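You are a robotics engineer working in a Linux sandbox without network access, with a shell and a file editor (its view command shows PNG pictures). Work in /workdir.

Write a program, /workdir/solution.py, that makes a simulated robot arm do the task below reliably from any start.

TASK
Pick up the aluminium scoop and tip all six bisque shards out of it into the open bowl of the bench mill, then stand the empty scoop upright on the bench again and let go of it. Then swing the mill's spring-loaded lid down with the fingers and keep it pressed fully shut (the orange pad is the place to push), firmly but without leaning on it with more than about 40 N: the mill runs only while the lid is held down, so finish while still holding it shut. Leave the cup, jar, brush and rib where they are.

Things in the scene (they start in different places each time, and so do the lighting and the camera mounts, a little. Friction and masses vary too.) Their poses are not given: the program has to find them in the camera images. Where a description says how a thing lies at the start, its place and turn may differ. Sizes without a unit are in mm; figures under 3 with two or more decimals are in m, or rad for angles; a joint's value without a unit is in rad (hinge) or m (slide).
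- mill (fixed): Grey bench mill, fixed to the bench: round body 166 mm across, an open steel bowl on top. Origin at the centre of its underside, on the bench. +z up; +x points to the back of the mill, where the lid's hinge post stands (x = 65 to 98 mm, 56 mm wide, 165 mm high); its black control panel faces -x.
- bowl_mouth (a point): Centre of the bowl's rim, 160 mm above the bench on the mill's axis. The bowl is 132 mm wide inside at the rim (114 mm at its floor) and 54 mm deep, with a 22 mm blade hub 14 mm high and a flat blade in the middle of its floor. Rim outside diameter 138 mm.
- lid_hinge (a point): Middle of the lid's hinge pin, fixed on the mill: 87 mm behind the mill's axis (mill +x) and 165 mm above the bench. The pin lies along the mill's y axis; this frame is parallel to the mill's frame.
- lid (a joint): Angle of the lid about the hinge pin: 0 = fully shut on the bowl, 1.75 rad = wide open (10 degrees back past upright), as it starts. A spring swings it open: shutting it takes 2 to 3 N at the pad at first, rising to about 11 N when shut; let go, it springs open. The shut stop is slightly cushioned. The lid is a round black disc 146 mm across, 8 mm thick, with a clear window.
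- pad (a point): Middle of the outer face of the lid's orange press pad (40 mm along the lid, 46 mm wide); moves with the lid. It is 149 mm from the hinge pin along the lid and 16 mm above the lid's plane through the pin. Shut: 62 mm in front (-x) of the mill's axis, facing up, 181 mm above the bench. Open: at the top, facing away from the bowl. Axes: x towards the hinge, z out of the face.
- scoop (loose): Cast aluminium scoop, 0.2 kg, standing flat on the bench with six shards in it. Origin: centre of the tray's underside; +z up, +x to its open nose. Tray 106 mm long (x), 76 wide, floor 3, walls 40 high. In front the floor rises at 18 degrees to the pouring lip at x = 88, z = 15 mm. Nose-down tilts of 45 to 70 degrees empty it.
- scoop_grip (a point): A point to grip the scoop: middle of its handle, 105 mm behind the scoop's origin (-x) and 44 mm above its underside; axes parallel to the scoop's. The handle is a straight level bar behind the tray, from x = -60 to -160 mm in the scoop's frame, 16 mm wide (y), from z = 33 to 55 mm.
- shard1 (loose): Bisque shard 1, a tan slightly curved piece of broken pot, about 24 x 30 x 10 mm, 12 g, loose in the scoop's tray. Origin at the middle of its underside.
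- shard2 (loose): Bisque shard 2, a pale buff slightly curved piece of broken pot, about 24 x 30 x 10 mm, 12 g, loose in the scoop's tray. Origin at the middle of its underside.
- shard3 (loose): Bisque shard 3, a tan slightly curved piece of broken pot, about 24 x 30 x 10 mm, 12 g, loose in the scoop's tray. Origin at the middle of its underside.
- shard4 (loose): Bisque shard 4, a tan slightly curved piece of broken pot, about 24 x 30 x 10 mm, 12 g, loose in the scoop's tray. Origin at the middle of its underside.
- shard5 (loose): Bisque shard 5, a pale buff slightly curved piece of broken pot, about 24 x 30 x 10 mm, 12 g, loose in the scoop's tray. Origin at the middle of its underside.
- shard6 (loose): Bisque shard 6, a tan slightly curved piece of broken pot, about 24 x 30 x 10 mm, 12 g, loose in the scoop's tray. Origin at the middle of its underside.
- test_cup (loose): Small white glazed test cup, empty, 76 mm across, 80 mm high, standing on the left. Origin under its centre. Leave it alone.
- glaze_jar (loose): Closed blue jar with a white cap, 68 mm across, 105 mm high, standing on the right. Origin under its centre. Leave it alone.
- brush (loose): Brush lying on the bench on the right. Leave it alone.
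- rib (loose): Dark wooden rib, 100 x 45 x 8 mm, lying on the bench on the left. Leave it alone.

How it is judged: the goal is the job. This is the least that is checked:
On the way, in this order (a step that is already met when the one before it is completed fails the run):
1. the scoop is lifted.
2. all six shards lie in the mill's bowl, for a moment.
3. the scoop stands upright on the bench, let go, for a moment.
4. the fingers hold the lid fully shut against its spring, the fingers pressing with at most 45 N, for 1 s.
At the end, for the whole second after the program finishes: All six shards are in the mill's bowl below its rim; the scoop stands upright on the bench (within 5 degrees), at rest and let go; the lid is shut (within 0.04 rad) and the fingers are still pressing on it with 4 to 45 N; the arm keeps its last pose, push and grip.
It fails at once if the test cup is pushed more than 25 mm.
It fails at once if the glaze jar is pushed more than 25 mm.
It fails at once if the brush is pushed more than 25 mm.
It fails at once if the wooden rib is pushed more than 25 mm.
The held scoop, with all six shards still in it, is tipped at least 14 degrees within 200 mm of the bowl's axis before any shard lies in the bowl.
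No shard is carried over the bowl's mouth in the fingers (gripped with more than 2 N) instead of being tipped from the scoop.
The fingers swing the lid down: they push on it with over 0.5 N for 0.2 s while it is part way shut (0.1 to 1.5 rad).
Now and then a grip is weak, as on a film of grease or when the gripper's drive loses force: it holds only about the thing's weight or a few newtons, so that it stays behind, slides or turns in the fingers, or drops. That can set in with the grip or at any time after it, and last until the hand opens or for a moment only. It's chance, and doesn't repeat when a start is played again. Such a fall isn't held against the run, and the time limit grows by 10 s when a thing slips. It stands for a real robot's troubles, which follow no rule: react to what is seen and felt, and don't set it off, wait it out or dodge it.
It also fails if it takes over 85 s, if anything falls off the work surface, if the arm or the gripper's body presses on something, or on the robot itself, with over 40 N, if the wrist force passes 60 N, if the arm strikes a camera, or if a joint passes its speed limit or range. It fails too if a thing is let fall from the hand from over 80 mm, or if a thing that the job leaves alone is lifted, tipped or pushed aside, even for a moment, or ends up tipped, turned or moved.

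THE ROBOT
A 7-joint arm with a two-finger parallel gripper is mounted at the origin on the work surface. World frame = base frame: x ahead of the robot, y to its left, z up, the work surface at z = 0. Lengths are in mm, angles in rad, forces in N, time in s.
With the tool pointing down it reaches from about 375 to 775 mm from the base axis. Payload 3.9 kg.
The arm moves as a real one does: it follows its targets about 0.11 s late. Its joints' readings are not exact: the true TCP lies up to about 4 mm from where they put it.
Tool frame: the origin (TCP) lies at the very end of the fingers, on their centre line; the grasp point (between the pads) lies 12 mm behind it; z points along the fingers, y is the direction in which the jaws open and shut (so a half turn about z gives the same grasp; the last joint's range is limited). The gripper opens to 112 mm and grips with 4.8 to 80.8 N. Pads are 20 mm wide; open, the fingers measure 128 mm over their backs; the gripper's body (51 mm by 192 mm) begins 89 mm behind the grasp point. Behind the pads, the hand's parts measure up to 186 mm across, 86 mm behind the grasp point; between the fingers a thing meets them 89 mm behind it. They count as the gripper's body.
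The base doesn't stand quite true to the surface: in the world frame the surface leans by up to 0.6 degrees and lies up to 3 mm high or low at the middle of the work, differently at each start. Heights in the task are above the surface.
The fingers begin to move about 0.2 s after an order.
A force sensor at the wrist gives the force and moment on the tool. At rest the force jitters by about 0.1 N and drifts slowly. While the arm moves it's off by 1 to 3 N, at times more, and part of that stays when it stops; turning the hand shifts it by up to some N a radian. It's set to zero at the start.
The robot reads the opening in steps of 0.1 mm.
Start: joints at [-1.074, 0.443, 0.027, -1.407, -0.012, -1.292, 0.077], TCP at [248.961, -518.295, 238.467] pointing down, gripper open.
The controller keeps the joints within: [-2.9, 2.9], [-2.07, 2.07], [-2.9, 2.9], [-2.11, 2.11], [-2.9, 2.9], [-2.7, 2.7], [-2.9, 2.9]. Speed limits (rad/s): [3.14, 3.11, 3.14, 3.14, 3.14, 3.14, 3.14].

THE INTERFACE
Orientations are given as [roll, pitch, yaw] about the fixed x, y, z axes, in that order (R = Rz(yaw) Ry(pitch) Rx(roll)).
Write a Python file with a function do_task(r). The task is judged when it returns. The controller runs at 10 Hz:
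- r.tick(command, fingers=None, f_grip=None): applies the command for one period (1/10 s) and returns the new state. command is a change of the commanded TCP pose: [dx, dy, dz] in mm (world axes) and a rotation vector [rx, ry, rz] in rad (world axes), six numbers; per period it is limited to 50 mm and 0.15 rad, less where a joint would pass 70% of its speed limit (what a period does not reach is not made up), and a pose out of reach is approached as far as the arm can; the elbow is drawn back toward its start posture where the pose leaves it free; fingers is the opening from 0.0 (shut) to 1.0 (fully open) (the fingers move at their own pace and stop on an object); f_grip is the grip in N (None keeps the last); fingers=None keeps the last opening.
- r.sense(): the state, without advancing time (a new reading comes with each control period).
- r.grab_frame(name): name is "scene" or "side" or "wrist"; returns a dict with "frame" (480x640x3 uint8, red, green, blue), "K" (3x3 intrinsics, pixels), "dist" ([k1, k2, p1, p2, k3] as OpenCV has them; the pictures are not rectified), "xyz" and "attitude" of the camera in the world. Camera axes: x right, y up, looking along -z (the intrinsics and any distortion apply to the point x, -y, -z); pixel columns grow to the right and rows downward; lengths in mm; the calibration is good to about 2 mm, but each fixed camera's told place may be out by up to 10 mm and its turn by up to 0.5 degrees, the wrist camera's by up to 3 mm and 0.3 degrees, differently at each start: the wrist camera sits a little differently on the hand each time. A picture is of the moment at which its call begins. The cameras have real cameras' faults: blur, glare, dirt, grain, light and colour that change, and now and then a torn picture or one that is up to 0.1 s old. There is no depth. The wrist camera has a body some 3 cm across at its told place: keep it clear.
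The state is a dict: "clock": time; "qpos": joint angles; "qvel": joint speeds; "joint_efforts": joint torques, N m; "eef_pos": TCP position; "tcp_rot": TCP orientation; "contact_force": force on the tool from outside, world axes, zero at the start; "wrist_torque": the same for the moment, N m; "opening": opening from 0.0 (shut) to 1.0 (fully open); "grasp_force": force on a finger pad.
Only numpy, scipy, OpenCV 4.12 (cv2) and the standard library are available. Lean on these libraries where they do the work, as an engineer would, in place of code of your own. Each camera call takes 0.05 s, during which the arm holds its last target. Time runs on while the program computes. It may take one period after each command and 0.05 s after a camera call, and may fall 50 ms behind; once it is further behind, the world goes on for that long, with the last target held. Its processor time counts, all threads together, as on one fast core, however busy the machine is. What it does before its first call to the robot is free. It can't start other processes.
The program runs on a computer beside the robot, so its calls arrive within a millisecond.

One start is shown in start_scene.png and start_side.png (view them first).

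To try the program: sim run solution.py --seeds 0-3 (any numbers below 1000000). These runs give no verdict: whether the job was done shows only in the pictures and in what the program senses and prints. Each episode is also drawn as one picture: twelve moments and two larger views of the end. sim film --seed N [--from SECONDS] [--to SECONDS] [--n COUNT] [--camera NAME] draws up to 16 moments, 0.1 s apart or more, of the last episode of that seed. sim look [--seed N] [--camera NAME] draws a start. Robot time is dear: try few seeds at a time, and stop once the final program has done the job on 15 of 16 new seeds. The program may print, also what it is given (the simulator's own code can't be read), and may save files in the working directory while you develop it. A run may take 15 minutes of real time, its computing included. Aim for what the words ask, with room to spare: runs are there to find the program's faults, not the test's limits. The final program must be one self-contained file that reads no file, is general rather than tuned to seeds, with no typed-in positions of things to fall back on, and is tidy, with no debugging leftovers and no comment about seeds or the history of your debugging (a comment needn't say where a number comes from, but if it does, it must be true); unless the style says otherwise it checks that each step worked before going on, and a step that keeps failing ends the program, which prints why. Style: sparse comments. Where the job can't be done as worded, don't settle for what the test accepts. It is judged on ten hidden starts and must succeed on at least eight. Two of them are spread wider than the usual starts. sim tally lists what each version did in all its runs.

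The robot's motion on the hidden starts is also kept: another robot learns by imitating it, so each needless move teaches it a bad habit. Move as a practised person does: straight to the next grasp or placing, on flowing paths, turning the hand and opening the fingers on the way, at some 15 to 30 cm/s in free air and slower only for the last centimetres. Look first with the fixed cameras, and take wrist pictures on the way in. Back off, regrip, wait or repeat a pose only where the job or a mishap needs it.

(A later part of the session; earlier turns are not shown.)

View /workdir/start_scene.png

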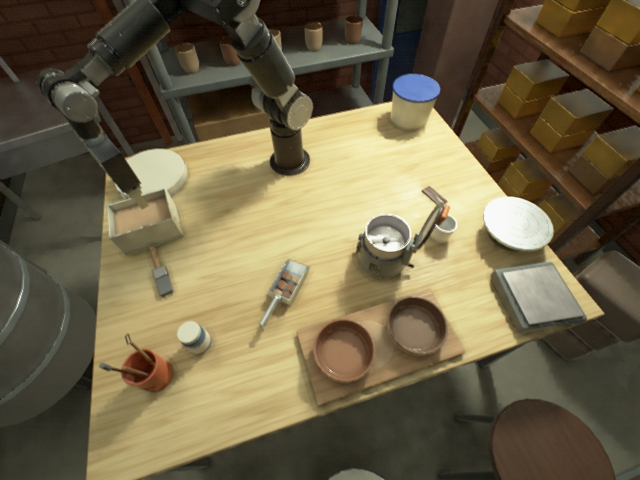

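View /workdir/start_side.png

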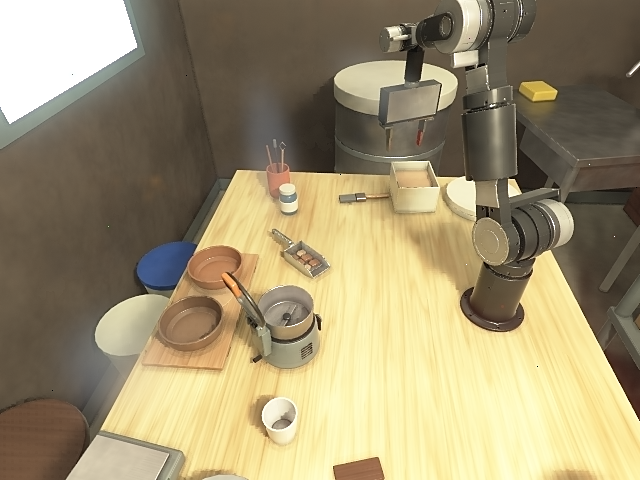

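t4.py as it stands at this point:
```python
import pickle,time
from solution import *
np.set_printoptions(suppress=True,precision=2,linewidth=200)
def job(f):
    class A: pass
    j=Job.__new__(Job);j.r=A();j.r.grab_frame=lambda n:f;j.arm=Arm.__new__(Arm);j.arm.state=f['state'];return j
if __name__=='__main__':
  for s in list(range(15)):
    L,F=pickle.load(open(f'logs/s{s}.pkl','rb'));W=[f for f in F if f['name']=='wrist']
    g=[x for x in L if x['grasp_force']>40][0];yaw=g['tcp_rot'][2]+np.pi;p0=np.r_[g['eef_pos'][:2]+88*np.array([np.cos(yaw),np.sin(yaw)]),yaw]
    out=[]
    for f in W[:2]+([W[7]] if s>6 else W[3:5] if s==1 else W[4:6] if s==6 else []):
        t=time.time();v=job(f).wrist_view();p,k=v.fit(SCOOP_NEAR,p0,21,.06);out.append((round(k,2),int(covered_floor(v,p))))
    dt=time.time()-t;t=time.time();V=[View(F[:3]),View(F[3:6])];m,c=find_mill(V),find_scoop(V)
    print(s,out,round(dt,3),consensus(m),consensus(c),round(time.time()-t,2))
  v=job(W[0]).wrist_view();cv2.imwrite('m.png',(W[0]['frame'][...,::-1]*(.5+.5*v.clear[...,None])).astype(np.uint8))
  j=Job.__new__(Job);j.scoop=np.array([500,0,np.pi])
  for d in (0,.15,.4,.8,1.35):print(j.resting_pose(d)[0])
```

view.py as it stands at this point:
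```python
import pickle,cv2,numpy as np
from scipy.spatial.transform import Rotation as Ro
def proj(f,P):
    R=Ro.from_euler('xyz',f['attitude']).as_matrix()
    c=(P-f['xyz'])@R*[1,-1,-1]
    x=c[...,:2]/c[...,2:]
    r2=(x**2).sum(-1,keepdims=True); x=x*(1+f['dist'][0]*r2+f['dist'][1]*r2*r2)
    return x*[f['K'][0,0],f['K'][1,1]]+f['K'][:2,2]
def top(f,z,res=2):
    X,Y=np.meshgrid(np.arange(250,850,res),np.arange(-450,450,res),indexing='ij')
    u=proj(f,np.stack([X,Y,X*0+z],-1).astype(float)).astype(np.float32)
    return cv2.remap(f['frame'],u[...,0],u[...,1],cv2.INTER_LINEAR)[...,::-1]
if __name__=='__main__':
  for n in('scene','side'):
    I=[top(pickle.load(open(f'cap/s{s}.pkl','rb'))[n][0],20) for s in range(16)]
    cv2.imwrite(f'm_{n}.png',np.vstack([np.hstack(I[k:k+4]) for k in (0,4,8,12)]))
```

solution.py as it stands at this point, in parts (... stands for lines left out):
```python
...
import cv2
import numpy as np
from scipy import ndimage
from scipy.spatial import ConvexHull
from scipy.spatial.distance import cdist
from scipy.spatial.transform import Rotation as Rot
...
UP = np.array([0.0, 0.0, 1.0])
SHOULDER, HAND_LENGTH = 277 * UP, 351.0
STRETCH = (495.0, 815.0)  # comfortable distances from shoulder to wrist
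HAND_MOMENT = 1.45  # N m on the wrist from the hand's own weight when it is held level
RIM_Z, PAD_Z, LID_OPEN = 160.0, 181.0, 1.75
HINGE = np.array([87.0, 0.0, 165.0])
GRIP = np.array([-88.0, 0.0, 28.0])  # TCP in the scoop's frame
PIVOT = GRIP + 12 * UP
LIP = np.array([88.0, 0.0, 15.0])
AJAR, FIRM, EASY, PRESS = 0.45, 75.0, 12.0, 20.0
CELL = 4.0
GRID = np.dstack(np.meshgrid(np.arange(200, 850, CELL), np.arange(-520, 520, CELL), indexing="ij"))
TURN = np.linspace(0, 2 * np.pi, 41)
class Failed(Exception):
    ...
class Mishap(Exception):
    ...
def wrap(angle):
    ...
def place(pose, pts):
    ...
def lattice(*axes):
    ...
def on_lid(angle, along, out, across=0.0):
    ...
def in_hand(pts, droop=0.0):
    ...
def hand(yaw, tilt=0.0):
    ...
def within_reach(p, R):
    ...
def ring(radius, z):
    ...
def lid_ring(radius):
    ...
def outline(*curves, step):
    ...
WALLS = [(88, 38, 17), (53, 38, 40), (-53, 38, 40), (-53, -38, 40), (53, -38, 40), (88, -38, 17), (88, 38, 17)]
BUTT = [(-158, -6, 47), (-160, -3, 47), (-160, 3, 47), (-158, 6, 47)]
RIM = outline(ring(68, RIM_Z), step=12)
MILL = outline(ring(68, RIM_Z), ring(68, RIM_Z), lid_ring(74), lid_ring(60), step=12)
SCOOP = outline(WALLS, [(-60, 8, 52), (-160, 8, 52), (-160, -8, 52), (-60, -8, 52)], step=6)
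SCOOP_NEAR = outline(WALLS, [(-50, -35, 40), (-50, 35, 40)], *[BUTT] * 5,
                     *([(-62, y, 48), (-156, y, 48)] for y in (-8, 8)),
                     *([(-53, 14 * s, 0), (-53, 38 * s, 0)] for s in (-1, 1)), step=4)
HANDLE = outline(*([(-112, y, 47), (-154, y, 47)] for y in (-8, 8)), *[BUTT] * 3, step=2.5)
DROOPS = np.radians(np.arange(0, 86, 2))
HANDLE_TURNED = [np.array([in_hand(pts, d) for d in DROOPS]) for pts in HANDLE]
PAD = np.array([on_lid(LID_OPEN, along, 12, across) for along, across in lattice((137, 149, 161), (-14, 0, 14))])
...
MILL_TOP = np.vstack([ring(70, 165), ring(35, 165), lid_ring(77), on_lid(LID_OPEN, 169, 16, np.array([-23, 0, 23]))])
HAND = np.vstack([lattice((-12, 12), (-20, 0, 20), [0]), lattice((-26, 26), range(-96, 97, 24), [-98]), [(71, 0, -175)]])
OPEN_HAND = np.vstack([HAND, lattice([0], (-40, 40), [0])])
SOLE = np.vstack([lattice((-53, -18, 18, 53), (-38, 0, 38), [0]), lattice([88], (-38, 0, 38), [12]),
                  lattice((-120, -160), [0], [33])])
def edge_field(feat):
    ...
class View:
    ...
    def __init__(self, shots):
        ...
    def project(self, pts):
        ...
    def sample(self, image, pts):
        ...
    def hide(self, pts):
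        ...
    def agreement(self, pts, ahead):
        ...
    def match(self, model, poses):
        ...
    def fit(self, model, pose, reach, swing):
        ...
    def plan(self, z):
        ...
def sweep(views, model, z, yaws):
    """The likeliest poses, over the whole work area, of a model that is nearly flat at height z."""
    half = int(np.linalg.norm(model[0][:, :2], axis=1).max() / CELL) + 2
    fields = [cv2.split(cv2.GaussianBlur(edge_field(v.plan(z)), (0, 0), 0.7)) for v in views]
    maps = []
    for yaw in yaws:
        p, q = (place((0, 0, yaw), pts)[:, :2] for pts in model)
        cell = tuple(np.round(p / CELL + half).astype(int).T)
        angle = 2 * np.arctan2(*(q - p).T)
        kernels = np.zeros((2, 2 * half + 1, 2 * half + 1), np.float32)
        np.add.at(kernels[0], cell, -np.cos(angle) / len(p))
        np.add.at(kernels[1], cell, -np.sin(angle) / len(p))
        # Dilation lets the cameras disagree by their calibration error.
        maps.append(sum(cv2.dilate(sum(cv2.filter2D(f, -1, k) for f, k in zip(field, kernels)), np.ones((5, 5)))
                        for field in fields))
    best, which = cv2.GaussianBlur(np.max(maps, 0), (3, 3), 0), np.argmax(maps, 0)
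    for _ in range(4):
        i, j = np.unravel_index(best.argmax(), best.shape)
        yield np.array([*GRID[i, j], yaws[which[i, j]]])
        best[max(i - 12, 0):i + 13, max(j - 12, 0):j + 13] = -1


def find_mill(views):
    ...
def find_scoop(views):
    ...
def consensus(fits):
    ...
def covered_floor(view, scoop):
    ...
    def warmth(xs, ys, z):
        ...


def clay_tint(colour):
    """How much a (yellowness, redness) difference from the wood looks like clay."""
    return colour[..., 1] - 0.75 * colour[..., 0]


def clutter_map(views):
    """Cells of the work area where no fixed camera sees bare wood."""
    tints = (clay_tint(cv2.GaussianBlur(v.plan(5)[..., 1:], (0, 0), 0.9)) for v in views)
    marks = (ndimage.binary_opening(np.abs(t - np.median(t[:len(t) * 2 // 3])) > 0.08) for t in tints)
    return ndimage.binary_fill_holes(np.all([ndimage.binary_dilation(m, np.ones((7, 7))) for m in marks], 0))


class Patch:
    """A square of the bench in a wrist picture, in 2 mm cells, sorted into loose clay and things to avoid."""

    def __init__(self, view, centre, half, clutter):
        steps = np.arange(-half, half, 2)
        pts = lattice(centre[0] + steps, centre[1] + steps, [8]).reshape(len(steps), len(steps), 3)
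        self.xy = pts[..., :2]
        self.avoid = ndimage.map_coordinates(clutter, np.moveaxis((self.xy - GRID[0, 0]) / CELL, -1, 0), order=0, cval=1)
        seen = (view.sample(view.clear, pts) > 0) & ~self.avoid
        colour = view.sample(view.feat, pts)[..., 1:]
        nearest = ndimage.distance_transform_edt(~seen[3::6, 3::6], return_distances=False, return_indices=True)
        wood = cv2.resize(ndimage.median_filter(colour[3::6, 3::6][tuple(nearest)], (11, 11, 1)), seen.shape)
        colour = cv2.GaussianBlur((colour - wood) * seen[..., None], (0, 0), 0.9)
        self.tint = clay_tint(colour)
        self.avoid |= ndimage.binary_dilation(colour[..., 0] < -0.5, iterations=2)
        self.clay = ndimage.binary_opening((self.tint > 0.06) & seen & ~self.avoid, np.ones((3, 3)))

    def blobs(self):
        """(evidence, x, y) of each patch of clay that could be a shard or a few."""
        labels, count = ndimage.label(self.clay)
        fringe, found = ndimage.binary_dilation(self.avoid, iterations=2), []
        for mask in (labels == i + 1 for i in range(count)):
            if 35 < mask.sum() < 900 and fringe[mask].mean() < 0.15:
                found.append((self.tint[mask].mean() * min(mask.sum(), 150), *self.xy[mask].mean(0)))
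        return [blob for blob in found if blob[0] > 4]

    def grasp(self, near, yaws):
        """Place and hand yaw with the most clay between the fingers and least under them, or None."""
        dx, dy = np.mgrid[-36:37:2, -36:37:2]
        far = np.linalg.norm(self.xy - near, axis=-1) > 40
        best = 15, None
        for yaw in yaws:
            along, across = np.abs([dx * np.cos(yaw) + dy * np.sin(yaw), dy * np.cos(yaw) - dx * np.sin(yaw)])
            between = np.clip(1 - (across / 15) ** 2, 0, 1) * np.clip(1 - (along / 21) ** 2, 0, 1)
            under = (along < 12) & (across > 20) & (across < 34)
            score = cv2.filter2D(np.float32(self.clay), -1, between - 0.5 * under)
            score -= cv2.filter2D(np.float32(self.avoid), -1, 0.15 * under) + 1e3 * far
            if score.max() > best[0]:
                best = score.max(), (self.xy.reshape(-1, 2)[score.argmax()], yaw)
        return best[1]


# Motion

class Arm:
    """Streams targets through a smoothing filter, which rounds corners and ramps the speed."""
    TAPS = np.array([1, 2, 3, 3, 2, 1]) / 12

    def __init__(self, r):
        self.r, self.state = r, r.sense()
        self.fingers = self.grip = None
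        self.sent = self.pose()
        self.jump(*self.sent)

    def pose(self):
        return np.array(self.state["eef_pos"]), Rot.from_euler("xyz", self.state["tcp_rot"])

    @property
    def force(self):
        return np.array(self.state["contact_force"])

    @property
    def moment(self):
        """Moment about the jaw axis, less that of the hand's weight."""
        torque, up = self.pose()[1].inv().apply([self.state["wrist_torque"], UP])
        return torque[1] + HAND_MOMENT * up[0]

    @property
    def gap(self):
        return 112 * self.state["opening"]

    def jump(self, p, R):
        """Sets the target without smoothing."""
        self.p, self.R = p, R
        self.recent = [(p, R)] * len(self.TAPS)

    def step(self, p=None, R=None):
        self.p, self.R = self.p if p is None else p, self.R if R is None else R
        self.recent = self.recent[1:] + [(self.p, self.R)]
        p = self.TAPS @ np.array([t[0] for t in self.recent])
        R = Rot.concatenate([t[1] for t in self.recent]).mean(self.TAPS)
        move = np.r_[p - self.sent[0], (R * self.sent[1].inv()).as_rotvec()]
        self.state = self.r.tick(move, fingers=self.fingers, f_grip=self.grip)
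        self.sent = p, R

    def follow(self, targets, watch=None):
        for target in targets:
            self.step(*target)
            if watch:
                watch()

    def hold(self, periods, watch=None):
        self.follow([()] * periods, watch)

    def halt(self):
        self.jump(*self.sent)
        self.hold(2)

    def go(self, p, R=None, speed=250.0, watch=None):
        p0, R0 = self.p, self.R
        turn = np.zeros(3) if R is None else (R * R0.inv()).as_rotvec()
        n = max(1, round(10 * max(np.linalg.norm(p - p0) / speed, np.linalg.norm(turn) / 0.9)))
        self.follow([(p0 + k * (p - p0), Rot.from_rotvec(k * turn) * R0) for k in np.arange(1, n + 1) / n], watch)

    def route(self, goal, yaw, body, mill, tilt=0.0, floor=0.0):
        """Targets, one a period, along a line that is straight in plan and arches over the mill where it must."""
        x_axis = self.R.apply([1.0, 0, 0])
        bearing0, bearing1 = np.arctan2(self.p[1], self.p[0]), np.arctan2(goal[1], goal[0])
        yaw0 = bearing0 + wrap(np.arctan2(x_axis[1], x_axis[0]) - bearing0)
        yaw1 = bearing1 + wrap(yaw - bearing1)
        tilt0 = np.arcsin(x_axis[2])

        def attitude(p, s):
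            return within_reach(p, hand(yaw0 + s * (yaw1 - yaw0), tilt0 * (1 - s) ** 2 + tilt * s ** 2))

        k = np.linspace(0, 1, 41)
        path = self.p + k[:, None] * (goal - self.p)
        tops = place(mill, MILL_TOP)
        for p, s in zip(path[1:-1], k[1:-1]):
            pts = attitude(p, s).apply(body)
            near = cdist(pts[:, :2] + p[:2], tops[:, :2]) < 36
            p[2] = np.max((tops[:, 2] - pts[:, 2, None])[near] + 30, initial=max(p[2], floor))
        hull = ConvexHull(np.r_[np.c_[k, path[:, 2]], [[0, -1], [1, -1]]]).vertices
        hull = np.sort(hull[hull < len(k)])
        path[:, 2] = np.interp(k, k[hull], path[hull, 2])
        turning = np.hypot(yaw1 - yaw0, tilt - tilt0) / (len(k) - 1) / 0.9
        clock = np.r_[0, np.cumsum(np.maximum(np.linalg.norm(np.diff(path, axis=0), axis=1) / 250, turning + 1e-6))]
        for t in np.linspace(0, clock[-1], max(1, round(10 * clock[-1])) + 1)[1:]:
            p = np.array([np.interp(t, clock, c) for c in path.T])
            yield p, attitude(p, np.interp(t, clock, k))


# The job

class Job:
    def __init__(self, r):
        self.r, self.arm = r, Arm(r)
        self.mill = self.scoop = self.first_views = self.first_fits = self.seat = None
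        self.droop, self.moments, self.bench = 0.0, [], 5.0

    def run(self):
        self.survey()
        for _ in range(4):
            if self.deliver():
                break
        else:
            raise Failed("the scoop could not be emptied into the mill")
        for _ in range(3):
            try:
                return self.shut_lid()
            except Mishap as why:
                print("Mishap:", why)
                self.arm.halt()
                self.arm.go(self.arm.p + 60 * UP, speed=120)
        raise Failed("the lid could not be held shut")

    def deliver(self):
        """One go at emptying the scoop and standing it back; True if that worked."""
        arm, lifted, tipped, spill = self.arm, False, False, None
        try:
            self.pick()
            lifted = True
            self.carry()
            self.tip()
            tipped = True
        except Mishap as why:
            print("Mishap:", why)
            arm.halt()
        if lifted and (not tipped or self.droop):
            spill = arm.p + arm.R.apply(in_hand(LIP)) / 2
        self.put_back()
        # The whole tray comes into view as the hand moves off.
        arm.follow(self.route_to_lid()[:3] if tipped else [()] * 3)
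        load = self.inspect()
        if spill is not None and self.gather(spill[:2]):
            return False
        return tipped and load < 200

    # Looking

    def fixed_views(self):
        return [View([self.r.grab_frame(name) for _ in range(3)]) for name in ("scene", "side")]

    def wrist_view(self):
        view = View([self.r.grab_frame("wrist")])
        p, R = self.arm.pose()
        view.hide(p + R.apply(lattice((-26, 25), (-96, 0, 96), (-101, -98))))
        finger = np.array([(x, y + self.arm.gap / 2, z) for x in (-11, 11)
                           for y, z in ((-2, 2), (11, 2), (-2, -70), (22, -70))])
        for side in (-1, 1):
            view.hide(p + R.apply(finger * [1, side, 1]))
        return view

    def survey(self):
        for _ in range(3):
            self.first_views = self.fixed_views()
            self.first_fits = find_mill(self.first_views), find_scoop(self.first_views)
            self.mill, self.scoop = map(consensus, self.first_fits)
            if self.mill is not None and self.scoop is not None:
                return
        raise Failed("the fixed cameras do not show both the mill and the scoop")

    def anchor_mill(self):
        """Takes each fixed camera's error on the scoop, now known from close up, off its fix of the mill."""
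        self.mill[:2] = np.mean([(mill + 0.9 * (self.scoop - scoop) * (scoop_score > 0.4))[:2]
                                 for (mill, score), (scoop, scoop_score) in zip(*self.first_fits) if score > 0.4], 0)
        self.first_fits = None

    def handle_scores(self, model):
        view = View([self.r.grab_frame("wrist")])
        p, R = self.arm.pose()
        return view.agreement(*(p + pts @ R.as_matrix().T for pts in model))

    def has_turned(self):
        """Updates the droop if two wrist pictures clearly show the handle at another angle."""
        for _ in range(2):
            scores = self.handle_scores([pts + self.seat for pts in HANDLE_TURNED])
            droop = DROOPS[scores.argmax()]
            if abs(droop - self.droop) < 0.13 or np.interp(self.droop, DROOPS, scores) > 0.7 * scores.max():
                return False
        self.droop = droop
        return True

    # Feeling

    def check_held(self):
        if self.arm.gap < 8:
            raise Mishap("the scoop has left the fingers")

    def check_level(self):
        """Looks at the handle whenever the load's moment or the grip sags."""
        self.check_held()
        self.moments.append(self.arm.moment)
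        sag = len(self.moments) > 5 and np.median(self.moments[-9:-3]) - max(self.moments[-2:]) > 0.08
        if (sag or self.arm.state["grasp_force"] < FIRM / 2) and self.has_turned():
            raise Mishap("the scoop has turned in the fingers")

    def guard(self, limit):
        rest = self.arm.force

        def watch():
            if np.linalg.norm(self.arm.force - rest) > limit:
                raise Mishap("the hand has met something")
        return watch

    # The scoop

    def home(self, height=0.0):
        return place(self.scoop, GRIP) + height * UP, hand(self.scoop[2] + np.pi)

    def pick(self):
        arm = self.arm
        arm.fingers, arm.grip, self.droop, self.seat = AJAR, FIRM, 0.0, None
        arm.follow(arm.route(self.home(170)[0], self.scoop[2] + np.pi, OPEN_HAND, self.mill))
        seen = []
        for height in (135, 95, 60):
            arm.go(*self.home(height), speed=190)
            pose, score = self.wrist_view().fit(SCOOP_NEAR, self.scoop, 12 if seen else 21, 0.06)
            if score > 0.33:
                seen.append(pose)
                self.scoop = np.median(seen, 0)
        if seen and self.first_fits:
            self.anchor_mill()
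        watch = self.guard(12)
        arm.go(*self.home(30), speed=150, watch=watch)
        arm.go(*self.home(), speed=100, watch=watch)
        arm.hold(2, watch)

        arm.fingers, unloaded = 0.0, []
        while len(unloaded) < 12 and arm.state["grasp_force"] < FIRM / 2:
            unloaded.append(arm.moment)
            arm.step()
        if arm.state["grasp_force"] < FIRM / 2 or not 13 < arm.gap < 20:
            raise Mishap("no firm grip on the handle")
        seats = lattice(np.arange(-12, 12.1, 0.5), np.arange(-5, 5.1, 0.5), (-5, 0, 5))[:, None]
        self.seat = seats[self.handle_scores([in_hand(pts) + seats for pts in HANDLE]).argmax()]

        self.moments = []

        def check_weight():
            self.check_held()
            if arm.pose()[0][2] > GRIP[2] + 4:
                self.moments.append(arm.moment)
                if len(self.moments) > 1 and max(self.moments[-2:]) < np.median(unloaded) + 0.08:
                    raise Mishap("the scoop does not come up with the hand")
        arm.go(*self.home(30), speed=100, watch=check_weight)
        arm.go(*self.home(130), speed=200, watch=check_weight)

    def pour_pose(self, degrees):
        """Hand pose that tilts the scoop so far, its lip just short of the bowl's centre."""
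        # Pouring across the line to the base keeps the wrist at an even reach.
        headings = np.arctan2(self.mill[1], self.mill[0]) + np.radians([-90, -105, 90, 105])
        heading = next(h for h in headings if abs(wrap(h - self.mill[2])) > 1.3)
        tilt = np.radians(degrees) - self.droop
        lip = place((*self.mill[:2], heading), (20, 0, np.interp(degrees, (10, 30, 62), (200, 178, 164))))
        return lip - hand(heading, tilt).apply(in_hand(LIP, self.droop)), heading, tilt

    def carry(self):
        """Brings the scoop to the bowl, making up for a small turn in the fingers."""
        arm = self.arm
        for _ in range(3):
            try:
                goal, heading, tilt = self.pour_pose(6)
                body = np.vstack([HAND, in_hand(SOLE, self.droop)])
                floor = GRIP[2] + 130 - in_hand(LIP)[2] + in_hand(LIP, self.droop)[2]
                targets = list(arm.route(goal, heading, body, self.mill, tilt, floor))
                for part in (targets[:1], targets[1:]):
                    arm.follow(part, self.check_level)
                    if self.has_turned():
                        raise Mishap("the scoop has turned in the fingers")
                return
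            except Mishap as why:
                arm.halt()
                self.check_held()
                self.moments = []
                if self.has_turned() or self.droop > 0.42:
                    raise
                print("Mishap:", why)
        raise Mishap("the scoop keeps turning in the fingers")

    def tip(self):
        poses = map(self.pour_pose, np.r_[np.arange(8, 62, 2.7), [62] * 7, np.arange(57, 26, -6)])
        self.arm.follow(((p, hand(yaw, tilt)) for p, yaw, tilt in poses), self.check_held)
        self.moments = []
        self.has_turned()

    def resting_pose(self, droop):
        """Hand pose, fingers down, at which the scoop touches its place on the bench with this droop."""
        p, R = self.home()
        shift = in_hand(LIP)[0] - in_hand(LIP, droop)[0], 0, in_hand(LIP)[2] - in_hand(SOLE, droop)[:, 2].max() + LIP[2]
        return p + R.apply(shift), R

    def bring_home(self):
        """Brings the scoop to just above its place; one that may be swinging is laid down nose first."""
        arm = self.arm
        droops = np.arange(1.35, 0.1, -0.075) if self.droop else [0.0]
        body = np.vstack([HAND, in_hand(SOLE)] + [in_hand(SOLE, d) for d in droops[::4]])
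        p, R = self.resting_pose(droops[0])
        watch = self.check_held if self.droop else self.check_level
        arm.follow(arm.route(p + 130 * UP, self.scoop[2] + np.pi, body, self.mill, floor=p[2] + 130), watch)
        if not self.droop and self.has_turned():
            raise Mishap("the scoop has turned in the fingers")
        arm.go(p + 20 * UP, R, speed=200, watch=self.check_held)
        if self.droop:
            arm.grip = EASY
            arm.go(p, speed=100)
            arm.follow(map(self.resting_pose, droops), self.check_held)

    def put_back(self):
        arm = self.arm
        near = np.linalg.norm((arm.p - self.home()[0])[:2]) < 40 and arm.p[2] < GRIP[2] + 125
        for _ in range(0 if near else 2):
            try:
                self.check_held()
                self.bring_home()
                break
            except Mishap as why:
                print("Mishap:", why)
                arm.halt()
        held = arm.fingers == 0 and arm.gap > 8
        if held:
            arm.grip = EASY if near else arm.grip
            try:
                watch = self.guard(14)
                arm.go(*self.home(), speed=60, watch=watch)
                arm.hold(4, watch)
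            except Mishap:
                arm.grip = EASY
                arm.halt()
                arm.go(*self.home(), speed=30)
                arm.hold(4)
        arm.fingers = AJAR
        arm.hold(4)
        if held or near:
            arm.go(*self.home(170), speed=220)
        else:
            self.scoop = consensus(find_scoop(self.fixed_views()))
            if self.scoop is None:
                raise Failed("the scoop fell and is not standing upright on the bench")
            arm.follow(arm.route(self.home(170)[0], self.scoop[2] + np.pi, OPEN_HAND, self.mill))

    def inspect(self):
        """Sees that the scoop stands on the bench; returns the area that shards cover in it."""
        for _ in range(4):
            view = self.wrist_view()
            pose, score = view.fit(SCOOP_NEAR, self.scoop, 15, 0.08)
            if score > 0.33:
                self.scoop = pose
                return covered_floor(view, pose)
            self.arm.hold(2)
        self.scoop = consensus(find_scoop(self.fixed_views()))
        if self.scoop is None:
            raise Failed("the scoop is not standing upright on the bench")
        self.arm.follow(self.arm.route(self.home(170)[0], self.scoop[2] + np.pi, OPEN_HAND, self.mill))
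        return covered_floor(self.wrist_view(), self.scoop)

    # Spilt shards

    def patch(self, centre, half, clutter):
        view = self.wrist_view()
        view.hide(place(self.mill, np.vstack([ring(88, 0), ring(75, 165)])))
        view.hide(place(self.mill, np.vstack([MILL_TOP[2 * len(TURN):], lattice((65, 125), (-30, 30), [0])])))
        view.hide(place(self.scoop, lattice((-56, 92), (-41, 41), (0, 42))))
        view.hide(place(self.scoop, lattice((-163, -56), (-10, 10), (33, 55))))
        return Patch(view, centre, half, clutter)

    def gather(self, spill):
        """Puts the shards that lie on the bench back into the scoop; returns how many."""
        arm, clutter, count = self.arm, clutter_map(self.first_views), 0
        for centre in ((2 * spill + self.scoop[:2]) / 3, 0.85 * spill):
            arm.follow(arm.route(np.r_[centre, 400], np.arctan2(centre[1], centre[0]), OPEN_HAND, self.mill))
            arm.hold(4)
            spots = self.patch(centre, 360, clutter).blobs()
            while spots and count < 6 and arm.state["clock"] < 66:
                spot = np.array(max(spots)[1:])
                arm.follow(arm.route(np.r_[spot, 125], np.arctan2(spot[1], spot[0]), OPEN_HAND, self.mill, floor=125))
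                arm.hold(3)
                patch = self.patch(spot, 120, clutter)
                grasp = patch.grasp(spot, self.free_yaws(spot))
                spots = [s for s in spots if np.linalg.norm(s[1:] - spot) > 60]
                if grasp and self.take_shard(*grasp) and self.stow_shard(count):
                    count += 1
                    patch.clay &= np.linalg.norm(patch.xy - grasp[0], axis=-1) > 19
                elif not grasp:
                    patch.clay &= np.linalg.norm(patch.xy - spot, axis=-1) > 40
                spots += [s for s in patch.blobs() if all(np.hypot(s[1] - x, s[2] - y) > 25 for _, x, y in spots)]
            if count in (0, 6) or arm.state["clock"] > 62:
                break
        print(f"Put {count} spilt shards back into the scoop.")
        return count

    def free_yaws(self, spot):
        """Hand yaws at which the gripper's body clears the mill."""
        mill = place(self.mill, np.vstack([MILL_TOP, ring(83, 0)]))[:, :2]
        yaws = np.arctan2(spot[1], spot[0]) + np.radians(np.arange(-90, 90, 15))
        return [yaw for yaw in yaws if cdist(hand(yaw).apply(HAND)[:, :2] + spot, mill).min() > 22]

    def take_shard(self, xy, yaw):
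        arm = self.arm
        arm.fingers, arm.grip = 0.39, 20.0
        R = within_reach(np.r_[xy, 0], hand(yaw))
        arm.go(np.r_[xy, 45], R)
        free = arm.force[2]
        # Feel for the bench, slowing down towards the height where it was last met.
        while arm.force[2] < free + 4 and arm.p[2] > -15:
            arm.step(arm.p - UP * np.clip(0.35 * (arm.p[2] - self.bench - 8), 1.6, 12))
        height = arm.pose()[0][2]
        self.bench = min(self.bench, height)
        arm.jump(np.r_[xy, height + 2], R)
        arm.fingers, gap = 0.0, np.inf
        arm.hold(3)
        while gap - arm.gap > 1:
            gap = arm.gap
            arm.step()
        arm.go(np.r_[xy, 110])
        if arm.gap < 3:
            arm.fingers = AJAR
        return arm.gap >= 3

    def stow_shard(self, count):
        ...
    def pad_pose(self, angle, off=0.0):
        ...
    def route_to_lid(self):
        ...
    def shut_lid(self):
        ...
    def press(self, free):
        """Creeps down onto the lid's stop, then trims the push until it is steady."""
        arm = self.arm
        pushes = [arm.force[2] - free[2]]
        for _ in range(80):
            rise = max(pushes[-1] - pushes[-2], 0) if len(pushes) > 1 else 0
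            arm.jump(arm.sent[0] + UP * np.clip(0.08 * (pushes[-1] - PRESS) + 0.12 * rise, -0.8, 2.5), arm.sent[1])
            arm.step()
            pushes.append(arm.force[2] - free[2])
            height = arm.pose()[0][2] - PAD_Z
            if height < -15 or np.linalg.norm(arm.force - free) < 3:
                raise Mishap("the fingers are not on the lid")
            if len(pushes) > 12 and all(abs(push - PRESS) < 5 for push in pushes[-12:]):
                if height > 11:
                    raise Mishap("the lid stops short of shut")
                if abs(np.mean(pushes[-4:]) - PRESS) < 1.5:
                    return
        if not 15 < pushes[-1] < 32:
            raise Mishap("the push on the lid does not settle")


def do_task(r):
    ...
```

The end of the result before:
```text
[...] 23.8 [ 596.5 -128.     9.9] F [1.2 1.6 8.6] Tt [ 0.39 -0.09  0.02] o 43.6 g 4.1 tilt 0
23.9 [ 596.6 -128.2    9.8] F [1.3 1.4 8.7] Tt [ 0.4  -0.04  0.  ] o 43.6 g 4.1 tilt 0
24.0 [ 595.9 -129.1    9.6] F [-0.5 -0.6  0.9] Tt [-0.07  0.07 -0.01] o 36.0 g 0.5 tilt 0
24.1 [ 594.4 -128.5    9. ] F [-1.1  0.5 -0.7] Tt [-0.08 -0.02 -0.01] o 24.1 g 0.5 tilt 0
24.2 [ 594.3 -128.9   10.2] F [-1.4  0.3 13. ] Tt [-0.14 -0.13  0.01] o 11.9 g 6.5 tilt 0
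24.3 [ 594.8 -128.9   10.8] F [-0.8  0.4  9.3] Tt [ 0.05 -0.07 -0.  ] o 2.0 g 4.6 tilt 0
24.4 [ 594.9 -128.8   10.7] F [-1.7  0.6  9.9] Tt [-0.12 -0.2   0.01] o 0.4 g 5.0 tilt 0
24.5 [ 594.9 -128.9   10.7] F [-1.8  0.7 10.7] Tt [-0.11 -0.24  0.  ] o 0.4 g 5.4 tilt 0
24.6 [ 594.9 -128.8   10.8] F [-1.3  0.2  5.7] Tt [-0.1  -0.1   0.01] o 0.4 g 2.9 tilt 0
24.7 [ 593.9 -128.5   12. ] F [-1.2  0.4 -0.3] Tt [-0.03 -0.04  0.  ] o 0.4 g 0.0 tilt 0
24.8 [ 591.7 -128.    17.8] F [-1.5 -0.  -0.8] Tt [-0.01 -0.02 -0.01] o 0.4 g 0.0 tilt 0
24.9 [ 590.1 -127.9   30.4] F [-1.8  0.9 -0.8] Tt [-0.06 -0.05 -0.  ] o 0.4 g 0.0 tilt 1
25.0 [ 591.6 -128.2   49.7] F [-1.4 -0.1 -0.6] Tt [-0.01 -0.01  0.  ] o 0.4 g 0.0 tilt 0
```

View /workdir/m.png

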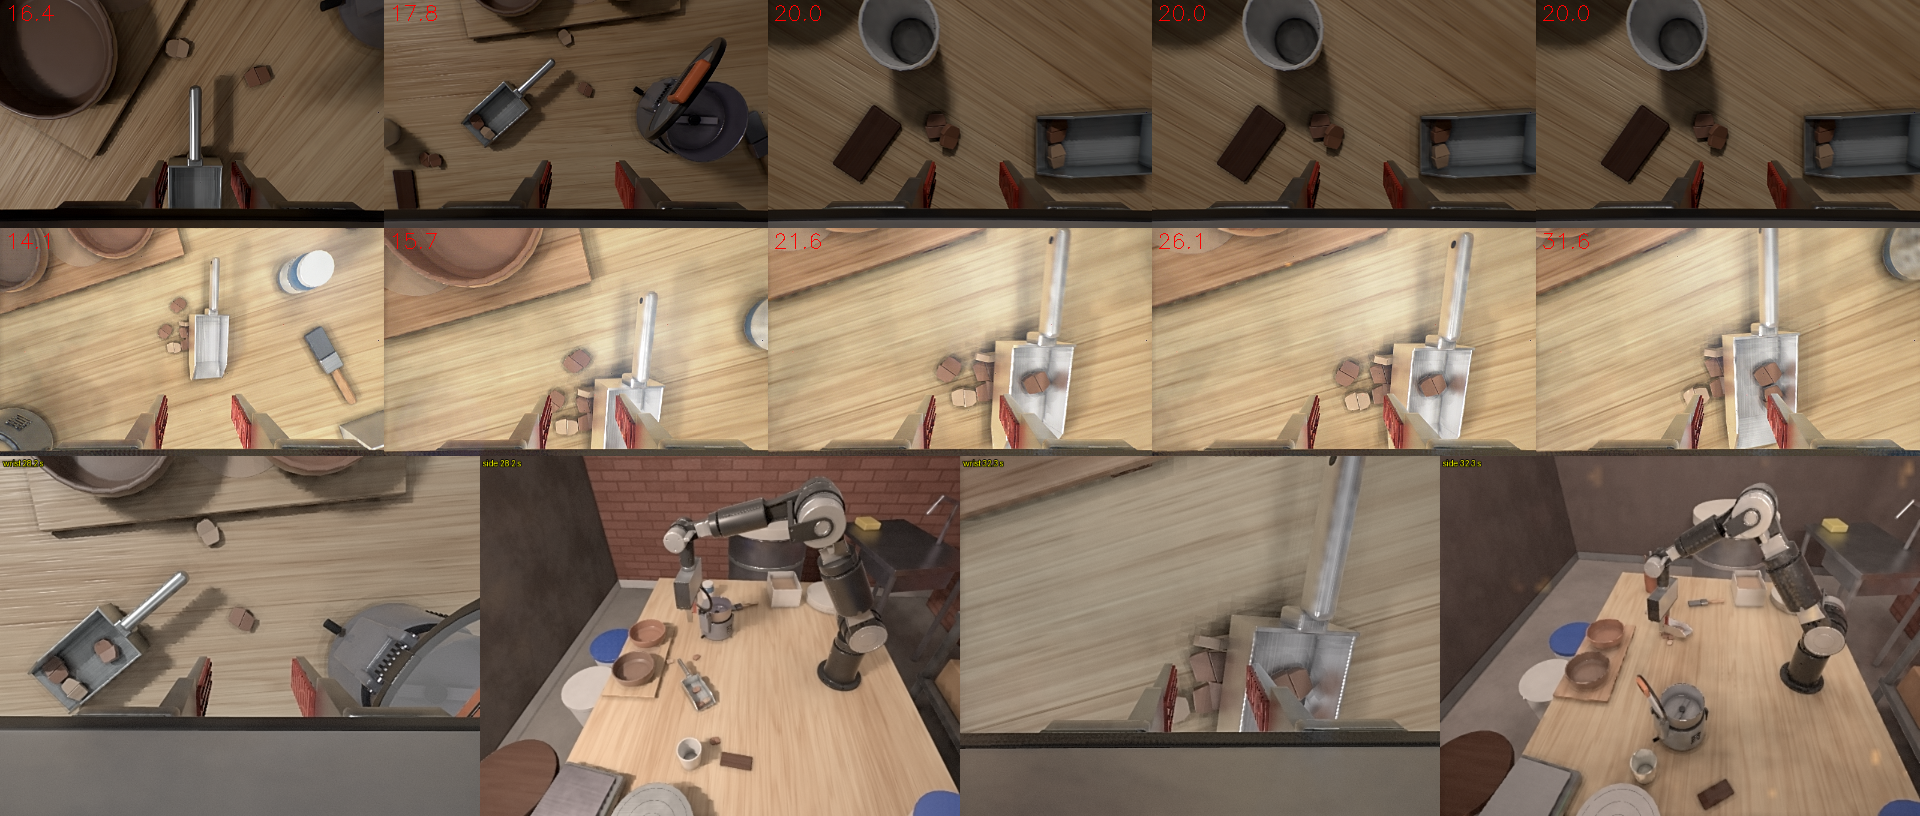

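```bash
cd /workdir; python3 - <<'E'
s=open('solution.py').read()
a=s.index("def clutter_map");b=s.index("class Patch")
s=s[:a]+'''def not_wood(view):
    """Cells of the work area where a fixed camera sees something other than bare bench, with a margin."""
    colour = cv2.GaussianBlur(view.plan(5)[..., 1:], (0, 0), 0.9)
    colour -= np.median(colour[:len(colour) * 2 // 3], (0, 1))
    marks = ndimage.binary_opening((np.abs(clay_tint(colour)) > 0.08) | (colour[..., 0] < -0.45))
    return ndimage.binary_fill_holes(ndimage.binary_dilation(marks, np.ones((7, 7))))


def lookup(cells, xy):
    return ndimage.map_coordinates(cells, np.moveaxis((xy - GRID[0, 0]) / CELL, -1, 0), order=0, cval=1)


def under_scoop(scoop, xy, margin):
    x, y = np.moveaxis((xy - scoop[:2]) @ Rot.from_euler("z", scoop[2]).as_matrix()[:2, :2], -1, 0)
    return (x < 88 + margin) & (x > -160 - margin) & (np.abs(y) < np.where(x > -53 - margin, 38, 8) + margin)


'''+s[b:]
s=s.replace("def __init__(self, view, centre, half, clutter):","def __init__(self, view, centre, half, clutter, scoop):")
s=s.replace('''        self.avoid = ndimage.map_coordinates(clutter, np.moveaxis((self.xy - GRID[0, 0]) / CELL, -1, 0), order=0, cval=1)
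''','''        self.scoop = under_scoop(scoop, self.xy, 4)
        self.avoid = lookup(clutter, self.xy) | self.scoop
''').replace("return Patch(view, centre, half, clutter)","return Patch(view, centre, half, clutter, self.scoop)")
s=s.replace("score -= cv2.filter2D(np.float32(self.avoid), -1, 0.15 * under) + 1e3 * far","score -= cv2.filter2D(np.float32(0.15 * self.avoid + 20 * self.scoop), -1, 1.0 * under) + 1e3 * far")
s=s.replace("between - 0.5 * under","between - under")
a=s.index("    def deliver(self)");b=s.index("    # Looking")
s=s[:a]+'''    def deliver(self):
        """One go at emptying the scoop and standing it back; True if that worked."""
        arm, tipped = self.arm, False
        try:
            self.pick()
            self.carry()
            self.tip()
            tipped = True
        except Mishap as why:
            print("Mishap:", why)
            arm.halt()
        aloft = arm.fingers == 0 and arm.p[2] > GRIP[2] + 70
        spill = (arm.p + arm.R.apply(in_hand(LIP)) / 2)[:2] if aloft and (self.droop or not tipped) else None
        if aloft and not tipped and arm.gap > 8:
            self.droop = DROOPS[-1]
            self.scoop = self.clear_place(spill)
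        self.put_back(aloft)
        # More of the tray comes into view as the hand moves off.
        arm.follow(self.route_to_lid()[:3] if tipped else [()] * 3)
        load = self.inspect()
        if spill is not None and self.gather(spill):
            return False
        return tipped and load < 200

'''+s[b:]
s=s.replace('''    def put_back(self):
        arm = self.arm
        near = np.linalg.norm((arm.p - self.home()[0])[:2]) < 40 and arm.p[2] < GRIP[2] + 125
        for _ in range(0 if near else 2):''','''    def put_back(self, aloft):
        arm = self.arm
        for _ in range(2 if aloft else 0):''').replace("arm.grip = EASY if near else arm.grip","arm.grip = arm.grip if aloft else EASY")
s=s.replace('''        if held or near:
            arm.go(*self.home(170), speed=220)
        else:
            self.scoop = consensus(find_scoop(self.fixed_views()))
            if self.scoop is None:
                raise Failed("the scoop fell and is not standing upright on the bench")
            arm.follow(arm.route(self.home(170)[0], self.scoop[2] + np.pi, OPEN_HAND, self.mill))
''','''        if np.linalg.norm((arm.p - self.home()[0])[:2]) < 40:
            arm.go(*self.home(200))
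        else:
            self.seek_scoop()

    def seek_scoop(self):
        self.scoop = consensus(find_scoop(self.fixed_views()))
        if self.scoop is None:
            raise Failed("the scoop is not standing upright on the bench")
        self.arm.follow(self.arm.route(self.home(200)[0], self.scoop[2] + np.pi, OPEN_HAND, self.mill))
        self.arm.hold(3)
''')
a=s.index("        for _ in range(4):\n            view = self.wrist_view()");b=s.index("    # Spilt shards")
s=s[:a]+'''        for attempt in range(4):
            if attempt == 2:
                self.seek_scoop()
            view = self.wrist_view()
            pose, score = view.fit(SCOOP_NEAR, self.scoop, 18, 0.08)
            if score > 0.33:
                self.scoop = pose
                return covered_floor(view, pose)
            self.arm.hold(1)
        raise Failed("the scoop is not standing upright on the bench")

'''+s[b:]
s=s.replace('''    def patch(self, centre''','''    def clear_place(self, spill):
        """A pose on bare bench for the scoop, near a spill but not in it; failing that, its old place."""
        taken = np.any([not_wood(view) for view in self.first_views], 0)
        poses = lattice(GRID[::5, 0, 0], GRID[0, ::5, 1], self.scoop[2:])
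        cover = place(poses, lattice(range(-170, 111, 14), range(-60, 61, 15), [0]))[..., :2]
        grips = place(poses, GRIP)[:, :2]
        poses = poses[~lookup(taken, cover).any(1) & (np.linalg.norm(cover - spill, axis=-1).min(1) > 130)
                      & (np.abs(np.linalg.norm(grips, axis=1) - 590) < 130)]
        mill = place(self.mill, MILL_TOP)[:, :2]
        poses = [p for p in poses if cdist(place(p, [GRIP, LIP])[:, :2], mill).min() > 150]
        return min(poses, key=lambda p: np.linalg.norm(p[:2] - spill), default=self.scoop)

    def patch(self, centre''')
a=s.index("        arm, clutter, count = ");b=s.index("    def take_shard")
s=s[:a]+'''        arm, count = self.arm, 0
        clutter = np.all([not_wood(view) for view in self.first_views], 0) & ~under_scoop(self.first_place, GRID, 40)
        for centre in ((2 * spill + self.scoop[:2]) / 3, 0.8 * spill):
            arm.follow(arm.route(np.r_[centre, 400], np.arctan2(centre[1], centre[0]), OPEN_HAND, self.mill))
            arm.hold(4)
            spots = self.patch(centre, 400, clutter).blobs()
            while spots and count < 6 and arm.state["clock"] < 66:
                spot = np.array(max(spots)[1:])
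                spots = [s for s in spots if np.linalg.norm(s[1:] - spot) > 40]
                yaws = self.free_yaws(spot)
                if not len(yaws):
                    continue
                arm.follow(arm.route(np.r_[spot, 125], yaws[len(yaws) // 2], OPEN_HAND, self.mill, floor=125))
                arm.hold(3)
                patch = self.patch(spot, 120, clutter)
                grasp = patch.grasp(spot, yaws)
                if grasp is None:
                    continue
                if self.take_shard(*grasp) and self.stow_shard(count):
                    count += 1
                    patch.clay &= np.linalg.norm(patch.xy - grasp[0], axis=-1) > 19
                spots += [s for s in patch.blobs() if all(np.hypot(s[1] - x, s[2] - y) > 25 for _, x, y in spots)]
            if count in (0, 6) or arm.state["clock"] > 62:
                break
        print(f"Put {count} spilt shards back into the scoop.")
        return count

    def free_yaws(self, spot):
        """The widest range of hand yaws, up to a half turn, over which the gripper's body clears the mill."""
        mill = place(self.mill, np.vstack([MILL_TOP, ring(83, 0)]))[:, :2]
        yaws = np.arctan2(spot[1], spot[0]) + np.radians(np.arange(-135, 136, 15))
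        runs, count = ndimage.label([cdist(hand(yaw).apply(HAND)[:, :2] + spot, mill).min() > 30 for yaw in yaws])
        yaws = max((yaws[runs == i + 1] for i in range(count)), key=len, default=[])
        return yaws[3:-4] if len(yaws) == len(runs) else yaws

'''+s[b:]
s=s.replace('''        arm.go(np.r_[xy, 45], R)
        free = arm.force[2]
''','''        free = arm.force[2]
        arm.go(np.r_[xy, 70], R)
''')
s=s.replace('''        height = arm.pose()[0][2]
        self.bench = min(self.bench, height)
        arm.jump(np.r_[xy, height + 2], R)
        arm.fingers, gap = 0.0, np.inf
        arm.hold(3)
        while gap - arm.gap > 1:
            gap = arm.gap
            arm.step()
        arm.go(np.r_[xy, 110])
        if arm.gap < 3:
            arm.fingers = AJAR
        return arm.gap >= 3
''','''        height, gap = arm.pose()[0][2], np.inf
        self.bench = min(self.bench, height)
        arm.jump(np.r_[xy, height + 2], R)
        if height < 18:
            arm.fingers = 0.0
            arm.hold(3)
            while gap - arm.gap > 1:
                gap = arm.gap
                arm.step()
        arm.go(np.r_[xy, 110])
        if not 3 < arm.gap < 40:
            arm.fingers = AJAR
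        return arm.fingers == 0
''').replace("free + 4 and","free + 5 and")
s=s.replace("self.first_views = self.first_fits = self.seat","self.first_views = self.first_fits = self.first_place = self.seat")
s=s.replace("                return\n        raise Failed(\"the fixed cameras","                self.first_place = self.scoop\n                return\n        raise Failed(\"the fixed cameras")
open('solution.py','w').write(s)
E
cat > t6.py <<'E'
from t4 import *
T=[]
for s in range(16):
    d=pickle.load(open(f'cap/s{s}.pkl','rb'));V=[View(d[n]) for n in('scene','side')]
    j=Job.__new__(Job);j.first_views=V;j.mill=consensus(find_mill(V));j.scoop=consensus(find_scoop(V))
    a,b=[not_wood(v) for v in V];im=np.dstack([a*160,b*160,(a&b)*255]).astype(np.uint8)
    for k,c in((0,(0,255,255)),(.5,(255,255,255))):
        sp=j.scoop[:2]*(1-k)+j.mill[:2]*k;t=time.time();p=j.clear_place(sp);dt=time.time()-t
        im[under_scoop(p,GRID,0)]=c;cv2.circle(im,tuple(((sp-GRID[0,0])/4).astype(int)[::-1].tolist()),3,c,-1)
    T.append(cv2.resize(im,None,fx=1.7,fy=1.7))
print(dt,j.free_yaws(j.mill[:2]+[0,-150]),j.free_yaws(j.mill[:2]+[0,-400]))
cv2.imwrite('m.png',np.vstack([np.hstack(T[k:k+4]) for k in (0,4,8,12)]))
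E
python3 t6.py
```

View /workdir/m.png

```text
0.03758645057678223 [-1.79 -1.53 -1.27] [-1.84 -1.58 -1.31 -1.05 -0.79 -0.53 -0.27 -0.01  0.26  0.52  0.78  1.04]
```

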